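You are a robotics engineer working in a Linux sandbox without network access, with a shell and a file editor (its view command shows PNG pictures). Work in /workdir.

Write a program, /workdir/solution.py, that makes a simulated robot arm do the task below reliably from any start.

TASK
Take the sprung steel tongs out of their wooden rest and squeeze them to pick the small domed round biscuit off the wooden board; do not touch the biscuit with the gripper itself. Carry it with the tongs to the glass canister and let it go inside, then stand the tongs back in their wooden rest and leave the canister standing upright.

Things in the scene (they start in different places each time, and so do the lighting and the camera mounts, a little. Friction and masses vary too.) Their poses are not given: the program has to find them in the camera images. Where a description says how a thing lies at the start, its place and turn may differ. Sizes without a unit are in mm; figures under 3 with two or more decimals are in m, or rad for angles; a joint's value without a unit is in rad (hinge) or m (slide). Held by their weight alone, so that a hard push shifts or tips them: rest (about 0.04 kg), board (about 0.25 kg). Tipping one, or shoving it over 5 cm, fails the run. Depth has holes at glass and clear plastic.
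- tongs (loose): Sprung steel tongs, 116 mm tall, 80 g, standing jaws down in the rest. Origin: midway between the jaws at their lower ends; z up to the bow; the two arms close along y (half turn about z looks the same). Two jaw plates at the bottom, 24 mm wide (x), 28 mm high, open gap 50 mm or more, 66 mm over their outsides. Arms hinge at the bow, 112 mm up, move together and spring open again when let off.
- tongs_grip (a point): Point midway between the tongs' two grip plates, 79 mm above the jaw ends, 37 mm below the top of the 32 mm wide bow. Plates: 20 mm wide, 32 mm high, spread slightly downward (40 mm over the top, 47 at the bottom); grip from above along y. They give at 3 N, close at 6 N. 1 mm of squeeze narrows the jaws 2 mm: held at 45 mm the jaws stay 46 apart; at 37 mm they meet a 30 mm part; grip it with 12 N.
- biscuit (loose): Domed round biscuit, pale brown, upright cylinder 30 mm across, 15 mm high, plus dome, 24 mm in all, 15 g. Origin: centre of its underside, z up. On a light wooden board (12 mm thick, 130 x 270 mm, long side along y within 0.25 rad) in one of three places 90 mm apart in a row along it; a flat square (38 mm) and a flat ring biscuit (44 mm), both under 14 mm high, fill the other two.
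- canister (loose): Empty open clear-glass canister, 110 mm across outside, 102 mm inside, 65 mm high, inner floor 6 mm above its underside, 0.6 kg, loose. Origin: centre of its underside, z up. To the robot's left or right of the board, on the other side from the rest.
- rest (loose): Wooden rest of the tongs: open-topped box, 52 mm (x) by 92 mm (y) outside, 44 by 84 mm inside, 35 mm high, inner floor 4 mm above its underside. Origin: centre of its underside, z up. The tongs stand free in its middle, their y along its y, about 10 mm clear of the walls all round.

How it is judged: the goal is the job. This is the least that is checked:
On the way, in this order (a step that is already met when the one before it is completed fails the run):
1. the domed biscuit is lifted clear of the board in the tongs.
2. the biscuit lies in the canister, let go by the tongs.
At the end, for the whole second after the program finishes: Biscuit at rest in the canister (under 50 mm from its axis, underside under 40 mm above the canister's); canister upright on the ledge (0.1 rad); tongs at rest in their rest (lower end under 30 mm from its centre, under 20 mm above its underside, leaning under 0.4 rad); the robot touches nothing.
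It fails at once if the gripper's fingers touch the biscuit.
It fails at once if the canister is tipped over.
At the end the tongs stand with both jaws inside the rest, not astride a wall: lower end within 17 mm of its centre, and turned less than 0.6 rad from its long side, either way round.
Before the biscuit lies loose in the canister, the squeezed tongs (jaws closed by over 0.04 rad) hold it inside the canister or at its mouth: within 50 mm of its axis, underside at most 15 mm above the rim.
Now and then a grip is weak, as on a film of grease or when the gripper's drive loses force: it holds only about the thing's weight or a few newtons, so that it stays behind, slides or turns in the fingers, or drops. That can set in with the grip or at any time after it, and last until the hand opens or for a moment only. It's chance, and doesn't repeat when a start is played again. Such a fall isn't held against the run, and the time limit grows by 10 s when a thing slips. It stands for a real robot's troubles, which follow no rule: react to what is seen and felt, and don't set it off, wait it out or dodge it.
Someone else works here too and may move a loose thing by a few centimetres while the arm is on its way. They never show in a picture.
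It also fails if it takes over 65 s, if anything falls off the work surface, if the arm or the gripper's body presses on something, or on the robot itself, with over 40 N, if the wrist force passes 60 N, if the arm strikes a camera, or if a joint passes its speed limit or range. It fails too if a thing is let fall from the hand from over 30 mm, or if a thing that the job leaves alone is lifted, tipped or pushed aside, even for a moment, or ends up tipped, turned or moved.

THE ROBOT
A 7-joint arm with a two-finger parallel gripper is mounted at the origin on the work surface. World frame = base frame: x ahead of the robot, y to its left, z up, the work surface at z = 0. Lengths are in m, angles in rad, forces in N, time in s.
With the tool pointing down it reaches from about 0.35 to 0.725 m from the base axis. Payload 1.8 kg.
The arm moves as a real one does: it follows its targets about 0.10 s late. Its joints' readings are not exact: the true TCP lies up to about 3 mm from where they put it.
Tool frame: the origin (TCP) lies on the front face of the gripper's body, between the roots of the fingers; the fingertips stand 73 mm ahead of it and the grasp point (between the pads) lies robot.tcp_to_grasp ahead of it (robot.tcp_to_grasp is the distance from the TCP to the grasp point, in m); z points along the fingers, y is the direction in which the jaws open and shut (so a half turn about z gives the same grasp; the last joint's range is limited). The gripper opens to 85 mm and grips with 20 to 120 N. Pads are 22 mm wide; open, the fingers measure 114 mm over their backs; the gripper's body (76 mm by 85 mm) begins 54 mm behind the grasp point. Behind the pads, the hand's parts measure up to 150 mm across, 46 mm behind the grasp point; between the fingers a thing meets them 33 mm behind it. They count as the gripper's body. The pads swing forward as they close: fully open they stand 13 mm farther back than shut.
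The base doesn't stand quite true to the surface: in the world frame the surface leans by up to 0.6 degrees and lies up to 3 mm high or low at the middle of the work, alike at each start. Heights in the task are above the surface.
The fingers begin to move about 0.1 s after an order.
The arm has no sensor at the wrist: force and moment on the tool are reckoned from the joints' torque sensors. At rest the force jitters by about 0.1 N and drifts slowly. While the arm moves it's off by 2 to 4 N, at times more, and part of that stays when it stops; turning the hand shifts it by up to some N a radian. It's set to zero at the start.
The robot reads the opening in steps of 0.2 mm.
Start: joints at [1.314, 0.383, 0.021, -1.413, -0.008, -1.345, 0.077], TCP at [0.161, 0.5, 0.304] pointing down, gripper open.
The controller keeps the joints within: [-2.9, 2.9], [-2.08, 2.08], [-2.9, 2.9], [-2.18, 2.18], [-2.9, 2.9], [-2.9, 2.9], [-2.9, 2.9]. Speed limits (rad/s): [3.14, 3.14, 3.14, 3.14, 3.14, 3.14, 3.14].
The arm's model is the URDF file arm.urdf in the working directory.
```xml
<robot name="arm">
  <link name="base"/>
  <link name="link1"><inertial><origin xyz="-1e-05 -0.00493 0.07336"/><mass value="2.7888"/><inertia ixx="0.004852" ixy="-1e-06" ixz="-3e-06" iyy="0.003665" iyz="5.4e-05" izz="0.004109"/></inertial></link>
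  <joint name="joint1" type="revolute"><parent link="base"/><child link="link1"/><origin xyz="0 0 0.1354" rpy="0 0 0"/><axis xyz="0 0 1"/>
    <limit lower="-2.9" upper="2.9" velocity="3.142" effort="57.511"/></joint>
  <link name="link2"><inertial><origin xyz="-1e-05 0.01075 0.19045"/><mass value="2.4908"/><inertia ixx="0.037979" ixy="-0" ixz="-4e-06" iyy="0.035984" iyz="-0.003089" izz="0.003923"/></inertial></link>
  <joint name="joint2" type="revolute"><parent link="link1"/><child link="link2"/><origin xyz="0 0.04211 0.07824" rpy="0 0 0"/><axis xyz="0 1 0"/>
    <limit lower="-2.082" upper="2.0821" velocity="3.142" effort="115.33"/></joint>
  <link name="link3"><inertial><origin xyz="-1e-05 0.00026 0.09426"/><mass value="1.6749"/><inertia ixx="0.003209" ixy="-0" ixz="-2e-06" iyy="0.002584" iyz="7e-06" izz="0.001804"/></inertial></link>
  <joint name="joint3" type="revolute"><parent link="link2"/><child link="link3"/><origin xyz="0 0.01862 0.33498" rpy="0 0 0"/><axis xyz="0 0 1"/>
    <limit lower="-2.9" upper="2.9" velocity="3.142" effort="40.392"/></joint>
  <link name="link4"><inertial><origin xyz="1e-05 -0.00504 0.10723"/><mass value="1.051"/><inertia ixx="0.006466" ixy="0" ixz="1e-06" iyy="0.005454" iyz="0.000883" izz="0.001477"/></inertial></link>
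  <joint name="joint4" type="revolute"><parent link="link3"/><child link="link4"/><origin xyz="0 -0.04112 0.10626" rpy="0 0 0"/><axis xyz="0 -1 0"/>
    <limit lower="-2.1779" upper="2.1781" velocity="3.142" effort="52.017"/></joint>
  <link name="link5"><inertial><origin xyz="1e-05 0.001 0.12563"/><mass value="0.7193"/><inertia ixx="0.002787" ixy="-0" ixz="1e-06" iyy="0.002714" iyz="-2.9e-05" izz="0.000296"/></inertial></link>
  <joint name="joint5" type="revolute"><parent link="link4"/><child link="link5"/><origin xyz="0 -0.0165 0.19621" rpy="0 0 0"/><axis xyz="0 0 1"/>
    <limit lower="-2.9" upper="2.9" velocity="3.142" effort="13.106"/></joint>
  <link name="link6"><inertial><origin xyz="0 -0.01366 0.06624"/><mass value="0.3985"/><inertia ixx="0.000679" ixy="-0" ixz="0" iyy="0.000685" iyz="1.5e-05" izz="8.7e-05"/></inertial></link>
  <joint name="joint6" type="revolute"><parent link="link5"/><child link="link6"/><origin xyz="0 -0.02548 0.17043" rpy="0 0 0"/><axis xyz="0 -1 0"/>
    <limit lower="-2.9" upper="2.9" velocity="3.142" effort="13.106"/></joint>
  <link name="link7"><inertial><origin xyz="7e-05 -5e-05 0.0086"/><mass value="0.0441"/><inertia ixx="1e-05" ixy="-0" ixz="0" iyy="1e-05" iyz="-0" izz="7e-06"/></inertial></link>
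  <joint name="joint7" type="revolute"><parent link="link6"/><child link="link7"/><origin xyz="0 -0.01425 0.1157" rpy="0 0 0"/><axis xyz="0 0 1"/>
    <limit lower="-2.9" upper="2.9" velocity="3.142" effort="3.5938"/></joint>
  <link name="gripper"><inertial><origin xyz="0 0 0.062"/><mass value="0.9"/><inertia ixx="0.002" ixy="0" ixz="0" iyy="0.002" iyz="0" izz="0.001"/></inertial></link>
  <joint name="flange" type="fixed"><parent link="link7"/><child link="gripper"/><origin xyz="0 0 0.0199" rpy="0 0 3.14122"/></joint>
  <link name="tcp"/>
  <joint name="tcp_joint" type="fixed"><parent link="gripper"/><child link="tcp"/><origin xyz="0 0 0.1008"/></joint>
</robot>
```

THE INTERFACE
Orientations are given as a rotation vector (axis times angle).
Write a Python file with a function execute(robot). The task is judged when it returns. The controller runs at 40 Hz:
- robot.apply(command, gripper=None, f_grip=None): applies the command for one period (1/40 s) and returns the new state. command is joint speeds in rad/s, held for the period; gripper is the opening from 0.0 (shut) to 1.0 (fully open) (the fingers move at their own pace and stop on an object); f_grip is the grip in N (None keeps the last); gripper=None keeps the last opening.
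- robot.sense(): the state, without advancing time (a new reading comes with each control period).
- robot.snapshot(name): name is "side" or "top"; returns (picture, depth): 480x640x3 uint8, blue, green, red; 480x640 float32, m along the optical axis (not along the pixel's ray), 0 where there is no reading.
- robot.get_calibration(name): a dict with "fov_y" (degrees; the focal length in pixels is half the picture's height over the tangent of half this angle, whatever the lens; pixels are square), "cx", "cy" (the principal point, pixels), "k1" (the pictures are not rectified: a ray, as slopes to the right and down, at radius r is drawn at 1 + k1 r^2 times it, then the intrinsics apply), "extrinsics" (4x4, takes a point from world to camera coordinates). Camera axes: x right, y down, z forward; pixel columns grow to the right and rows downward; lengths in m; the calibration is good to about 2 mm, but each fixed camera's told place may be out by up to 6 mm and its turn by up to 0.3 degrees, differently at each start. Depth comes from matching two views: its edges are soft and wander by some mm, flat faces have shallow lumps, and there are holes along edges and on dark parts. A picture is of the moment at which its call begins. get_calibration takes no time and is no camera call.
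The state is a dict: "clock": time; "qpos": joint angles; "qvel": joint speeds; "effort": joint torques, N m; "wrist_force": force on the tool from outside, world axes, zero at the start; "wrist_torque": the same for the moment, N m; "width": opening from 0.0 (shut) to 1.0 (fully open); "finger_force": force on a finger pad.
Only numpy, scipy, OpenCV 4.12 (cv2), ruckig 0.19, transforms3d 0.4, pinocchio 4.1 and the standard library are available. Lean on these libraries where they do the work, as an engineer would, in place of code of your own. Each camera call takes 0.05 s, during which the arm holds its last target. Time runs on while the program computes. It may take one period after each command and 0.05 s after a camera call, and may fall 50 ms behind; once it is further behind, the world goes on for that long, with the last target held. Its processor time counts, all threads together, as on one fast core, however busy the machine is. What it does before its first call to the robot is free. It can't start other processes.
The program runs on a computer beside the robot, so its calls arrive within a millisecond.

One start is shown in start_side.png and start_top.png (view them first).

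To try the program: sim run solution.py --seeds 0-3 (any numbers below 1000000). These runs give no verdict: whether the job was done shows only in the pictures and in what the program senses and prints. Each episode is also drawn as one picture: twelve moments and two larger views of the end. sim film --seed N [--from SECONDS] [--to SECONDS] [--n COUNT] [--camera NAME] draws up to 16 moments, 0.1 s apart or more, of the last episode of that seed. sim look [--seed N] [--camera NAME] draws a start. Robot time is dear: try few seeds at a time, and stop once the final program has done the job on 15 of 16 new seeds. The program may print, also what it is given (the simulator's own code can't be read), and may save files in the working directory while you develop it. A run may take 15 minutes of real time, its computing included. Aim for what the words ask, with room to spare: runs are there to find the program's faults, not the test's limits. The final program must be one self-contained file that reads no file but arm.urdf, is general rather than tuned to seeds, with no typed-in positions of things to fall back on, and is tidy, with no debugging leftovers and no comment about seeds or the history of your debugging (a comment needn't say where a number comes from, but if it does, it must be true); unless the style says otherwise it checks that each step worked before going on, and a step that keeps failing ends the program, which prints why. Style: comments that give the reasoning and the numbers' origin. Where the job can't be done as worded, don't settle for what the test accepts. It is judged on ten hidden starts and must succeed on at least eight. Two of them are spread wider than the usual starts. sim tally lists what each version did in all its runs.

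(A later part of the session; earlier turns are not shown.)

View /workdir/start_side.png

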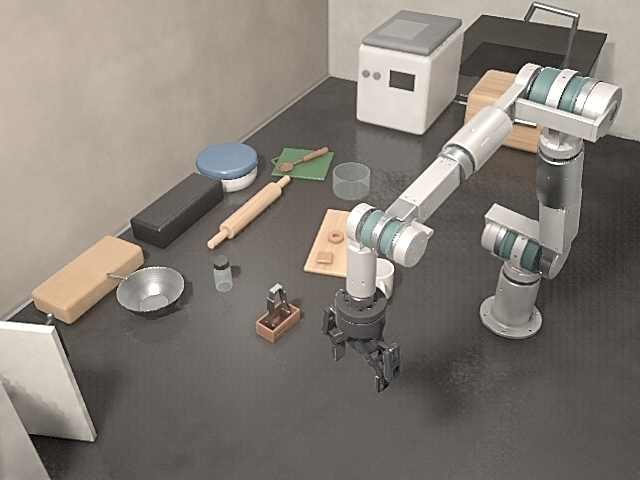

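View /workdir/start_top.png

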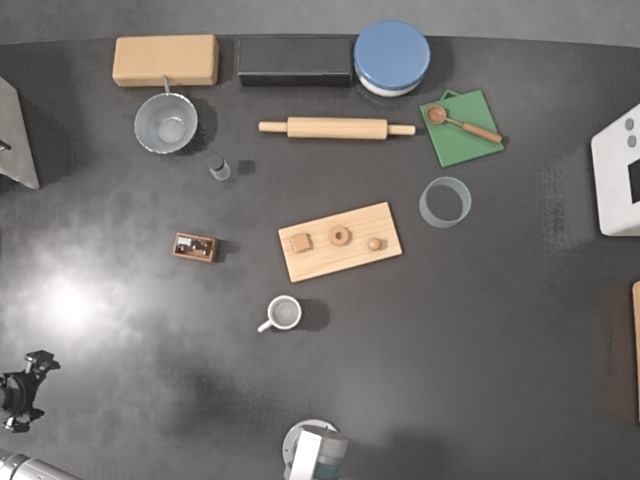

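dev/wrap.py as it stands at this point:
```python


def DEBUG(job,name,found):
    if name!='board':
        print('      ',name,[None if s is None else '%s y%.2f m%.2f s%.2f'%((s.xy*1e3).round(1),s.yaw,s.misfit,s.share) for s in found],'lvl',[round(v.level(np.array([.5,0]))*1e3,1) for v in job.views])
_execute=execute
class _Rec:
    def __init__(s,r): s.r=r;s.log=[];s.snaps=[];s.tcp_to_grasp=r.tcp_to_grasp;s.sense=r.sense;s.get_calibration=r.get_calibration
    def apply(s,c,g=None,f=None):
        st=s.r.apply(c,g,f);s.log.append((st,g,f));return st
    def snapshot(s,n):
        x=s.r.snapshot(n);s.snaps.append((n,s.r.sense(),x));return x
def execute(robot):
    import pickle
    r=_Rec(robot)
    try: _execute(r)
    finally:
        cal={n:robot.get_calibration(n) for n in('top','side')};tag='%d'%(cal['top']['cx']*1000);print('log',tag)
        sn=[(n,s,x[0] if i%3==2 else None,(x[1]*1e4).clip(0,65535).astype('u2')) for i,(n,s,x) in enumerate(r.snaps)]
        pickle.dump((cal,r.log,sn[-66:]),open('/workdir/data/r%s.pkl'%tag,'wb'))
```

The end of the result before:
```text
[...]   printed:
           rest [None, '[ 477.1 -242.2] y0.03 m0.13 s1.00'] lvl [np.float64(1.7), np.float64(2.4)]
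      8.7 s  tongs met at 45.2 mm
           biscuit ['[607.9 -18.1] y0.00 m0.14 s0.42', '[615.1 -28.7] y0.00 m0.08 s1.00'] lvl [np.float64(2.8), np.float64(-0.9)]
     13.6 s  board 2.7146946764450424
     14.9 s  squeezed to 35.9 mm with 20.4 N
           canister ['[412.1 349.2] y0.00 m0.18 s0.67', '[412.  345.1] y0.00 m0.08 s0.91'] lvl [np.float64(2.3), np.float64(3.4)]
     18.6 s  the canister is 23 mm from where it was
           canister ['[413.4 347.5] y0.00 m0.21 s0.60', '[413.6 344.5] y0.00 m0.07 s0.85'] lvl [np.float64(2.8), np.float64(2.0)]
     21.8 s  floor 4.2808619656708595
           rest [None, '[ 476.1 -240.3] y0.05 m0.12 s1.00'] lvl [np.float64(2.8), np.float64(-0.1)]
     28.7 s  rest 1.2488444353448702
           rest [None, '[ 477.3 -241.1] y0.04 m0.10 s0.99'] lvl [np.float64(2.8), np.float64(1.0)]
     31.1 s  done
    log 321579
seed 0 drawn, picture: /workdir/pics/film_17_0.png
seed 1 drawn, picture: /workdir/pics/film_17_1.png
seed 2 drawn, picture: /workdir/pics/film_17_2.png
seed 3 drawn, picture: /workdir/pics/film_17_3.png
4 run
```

View /workdir/pics/film_17_3.png

```bash
cd /workdir; sed -i "s/tag='%d'%(cal\['top'\]\['cx'\]\*1000)/tag='%d'%abs(cal['top']['extrinsics'][2][3]*1e6)/" dev/wrap.py; cat > dev/m.py <<'E'
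import pickle,numpy as np
np.set_printoptions(suppress=True,linewidth=200,precision=2)
cal,log,sn=pickle.load(open('data/r321579.pkl','rb'))
for s,g,f in log:
    if abs(s['qvel']).max()>1.3: print(round(s['clock'],2),s['qpos'],s['qvel'])
for s,g,f in log[::8]: print('%.1f w%.1f/%.1f f%.1f z%.1f'%(s['clock'],s['width']*85,g*85,s['finger_force'],s['wrist_force'][2]),end=' | ')
E
python dev/m.py
```

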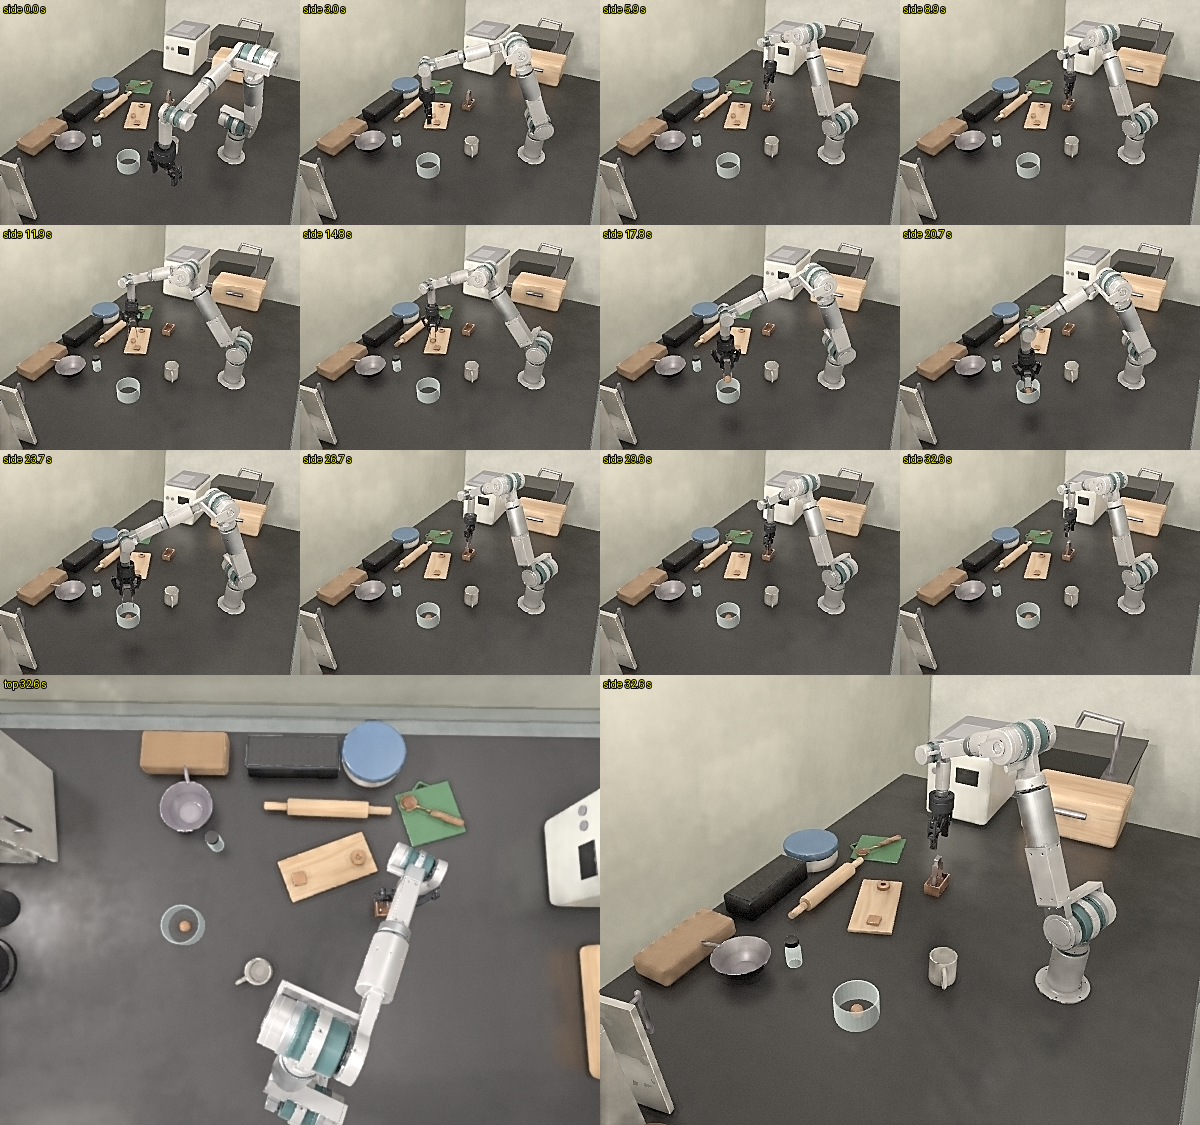

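```text
0.1 w85.1/85.0 f0.0 z-1.0 | 0.3 w85.1/85.0 f0.0 z-1.2 | 1.9 w85.1/85.0 f0.0 z-1.0 | 2.1 w85.1/85.0 f0.0 z-1.8 | 2.3 w85.1/85.0 f0.0 z-1.0 | 2.5 w85.1/85.0 f0.0 z-1.8 | 2.7 w85.1/85.0 f0.0 z-0.0 | 2.9 w85.1/85.0 f0.0 z-1.4 | 3.1 w85.1/85.0 f0.0 z-0.4 | 3.3 w85.1/85.0 f0.0 z-0.6 | 3.5 w85.1/85.0 f0.0 z-0.7 | 3.7 w85.1/85.0 f0.0 z0.3 | 3.9 w85.1/85.0 f0.0 z2.2 | 4.1 w85.1/85.0 f0.0 z1.0 | 4.3 w85.1/85.0 f0.0 z0.1 | 4.5 w85.1/85.0 f0.0 z0.9 | 4.7 w85.1/85.0 f0.0 z1.5 | 4.9 w85.1/85.0 f0.0 z1.1 | 5.1 w85.1/85.0 f0.0 z0.1 | 5.7 w85.1/85.0 f0.0 z0.8 | 5.9 w85.1/85.0 f0.0 z1.5 | 6.1 w85.1/85.0 f0.0 z0.9 | 6.3 w85.1/85.0 f0.0 z0.2 | 6.5 w85.1/85.0 f0.0 z0.4 | 6.7 w85.1/85.0 f0.0 z-0.1 | 6.9 w85.1/85.0 f0.0 z0.3 | 7.1 w85.1/85.0 f0.0 z0.3 | 7.3 w85.1/80.3 f0.0 z0.6 | 7.5 w71.6/61.4 f0.0 z0.4 | 7.7 w52.6/52.0 f0.0 z0.4 | 7.9 w51.4/49.8 f0.0 z0.6 | 8.1 w48.4/46.8 f0.2 z0.9 | 8.3 w45.5/44.4 f4.0 z1.9 | 8.5 w44.4/44.4 f4.6 z3.6 | 8.7 w44.4/44.4 f3.2 z-2.7 | 8.9 w44.4/44.4 f3.2 z-3.0 | 9.1 w44.4/44.4 f3.2 z-1.9 | 9.3 w44.4/44.4 f3.2 z-2.7 | 9.5 w44.4/44.4 f3.2 z-1.4 | 9.7 w44.4/44.4 f3.2 z-2.0 | 9.9 w44.4/44.4 f3.2 z-1.9 | 10.1 w44.4/44.4 f3.2 z-2.4 | 10.3 w44.4/44.4 f3.2 z-1.6 | 10.5 w44.4/44.4 f3.2 z-0.8 | 10.7 w44.4/44.4 f3.2 z-1.3 | 10.9 w44.4/44.4 f3.2 z-1.2 | 11.6 w44.4/44.4 f3.2 z-0.6 | 11.8 w44.4/44.4 f3.2 z-1.0 | 11.9 w44.4/44.4 f3.2 z0.4 | 12.2 w44.4/44.4 f3.2 z-0.8 | 12.3 w44.4/44.4 f3.2 z-1.0 | 12.6 w44.4/44.4 f3.2 z-0.4 | 12.8 w44.4/44.4 f3.2 z-0.4 | 12.9 w44.4/44.4 f3.2 z-0.2 | 13.2 w44.4/44.4 f3.3 z4.4 | 13.3 w44.4/44.4 f3.3 z4.5 | 13.6 w44.4/44.4 f3.5 z1.7 | 13.8 w43.0/41.4 f3.5 z-1.6 | 13.9 w40.1/38.5 f4.0 z-2.3 | 14.2 w37.2/35.5 f4.8 z-2.4 | 14.3 w35.9/32.5 f20.2 z-2.6 | 14.6 w35.9/31.4 f20.2 z-2.7 | 14.8 w35.9/31.4 f20.2 z-3.6 | 14.9 w35.9/31.4 f20.2 z-2.8 | 15.2 w35.9/31.4 f20.2 z-1.6 | 15.3 w35.9/31.4 f20.2 z-3.2 | 15.6 w35.9/31.4 f20.2 z-0.8 | 15.8 w35.9/31.4 f20.2 z-2.1 | 15.9 w35.9/31.4 f20.2 z-1.3 | 16.1 w35.9/31.4 f20.2 z-1.9 | 16.4 w35.9/31.4 f20.2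 z-1.3 | 16.6 w35.9/31.4 f20.2 z-0.8 | 16.8 w35.9/31.4 f20.2 z-1.7 | 16.9 w35.9/31.4 f20.2 z-1.1 | 17.1 w35.9/31.4 f20.2 z-2.6 | 17.4 w35.9/31.4 f20.2 z-2.1 | 17.9 w35.9/31.4 f20.2 z-2.2 | 18.2 w35.9/31.4 f20.2 z-1.3 | 18.4 w35.9/31.4 f20.2 z-1.2 | 18.6 w35.9/31.4 f20.2 z-1.5 | 18.8 w35.9/31.4 f20.2 z-1.2 | 19.0 w35.9/31.4 f20.2 z-1.0 | 19.6 w35.9/31.4 f20.2 z-1.5 | 19.8 w35.9/31.4 f20.2 z-2.0 | 20.0 w35.9/31.4 f20.2 z-1.5 | 20.2 w35.9/31.4 f20.2 z-1.6 | 20.4 w35.9/31.4 f20.2 z-1.3 | 20.6 w35.9/31.4 f20.2 z-1.4 | 20.8 w35.9/31.4 f20.2 z-0.9 | 21.0 w35.9/31.4 f20.2 z-0.8 | 21.2 w35.9/31.4 f20.2 z-1.0 | 21.4 w35.9/31.4 f20.2 z-1.3 | 21.6 w35.9/31.4 f20.2 z-0.8 | 21.8 w35.9/31.4 f20.3 z0.9 | 22.0 w35.9/31.4 f20.6 z2.8 | 22.2 w35.9/31.4 f20.9 z5.7 | 22.4 w35.9/31.4 f20.8 z5.3 | 22.6 w35.9/35.6 f20.7 z4.6 | 22.8 w37.9/40.4 f3.4 z3.5 | 23.0 w42.6/43.4 f3.4 z-0.6 | 23.2 w43.4/43.4 f3.4 z-1.2 | 23.4 w43.4/43.4 f3.4 z-2.0 | 23.6 w43.4/43.4 f3.4 z-2.3 | 23.8 w43.4/43.4 f3.4 z-0.6 | 24.0 w43.4/43.4 f3.4 z-1.1 | 24.2 w43.4/43.4 f3.4 z-1.1 | 24.4 w43.4/43.4 f3.4 z-0.7 | 24.6 w43.4/43.4 f3.4 z-0.8 | 24.8 w43.4/43.4 f3.4 z-1.3 | 25.0 w43.4/43.4 f3.4 z-1.9 | 25.2 w43.4/43.4 f3.4 z-1.8 | 25.4 w43.4/43.4 f3.4 z-1.0 | 25.6 w43.4/43.4 f3.4 z-0.9 | 25.8 w43.4/43.4 f3.4 z-0.9 | 26.0 w43.4/43.4 f3.4 z0.5 | 26.2 w43.4/43.4 f3.4 z-0.6 | 26.4 w43.4/43.4 f3.4 z-0.5 | 26.6 w43.4/43.4 f3.4 z-0.8 | 27.1 w43.4/43.4 f3.4 z-0.9 | 27.5 w43.4/43.4 f3.4 z-1.0 | 27.7 w43.4/43.4 f3.4 z-0.0 | 27.9 w43.4/43.4 f3.4 z0.2 | 28.1 w43.4/43.4 f3.4 z-1.1 | 28.3 w43.4/43.4 f3.4 z-0.4 | 28.5 w43.4/43.4 f3.4 z-0.5 | 28.7 w43.4/43.4 f3.4 z-0.1 | 28.9 w43.4/43.4 f3.4 z0.1 | 29.1 w43.4/43.4 f3.5 z4.7 | 29.3 w43.4/44.6 f3.5 z5.1 | 29.5 w47.0/49.5 f0.0 z0.5 | 29.7 w51.9/52.0 f0.0 z0.5 | 29.9 w56.1/66.1 f0.0 z0.1 | 30.1 w74.9/85.0 f0.0 z0.1 | 30.3 w85.1/85.0 f0.0 z0.0 | 30.5 w85.1/85.0 f0.0 z-2.4 | 30.7 w85.1/85.0 f0.0 z-2.0 | 30.9 w85.1/85.0 f0.0 z-0.3 | 31.1 w85.1/85.0 f0.0 z-1.2 | 31.6 w85.1/85.0 f0.0 z-1.7 |
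```

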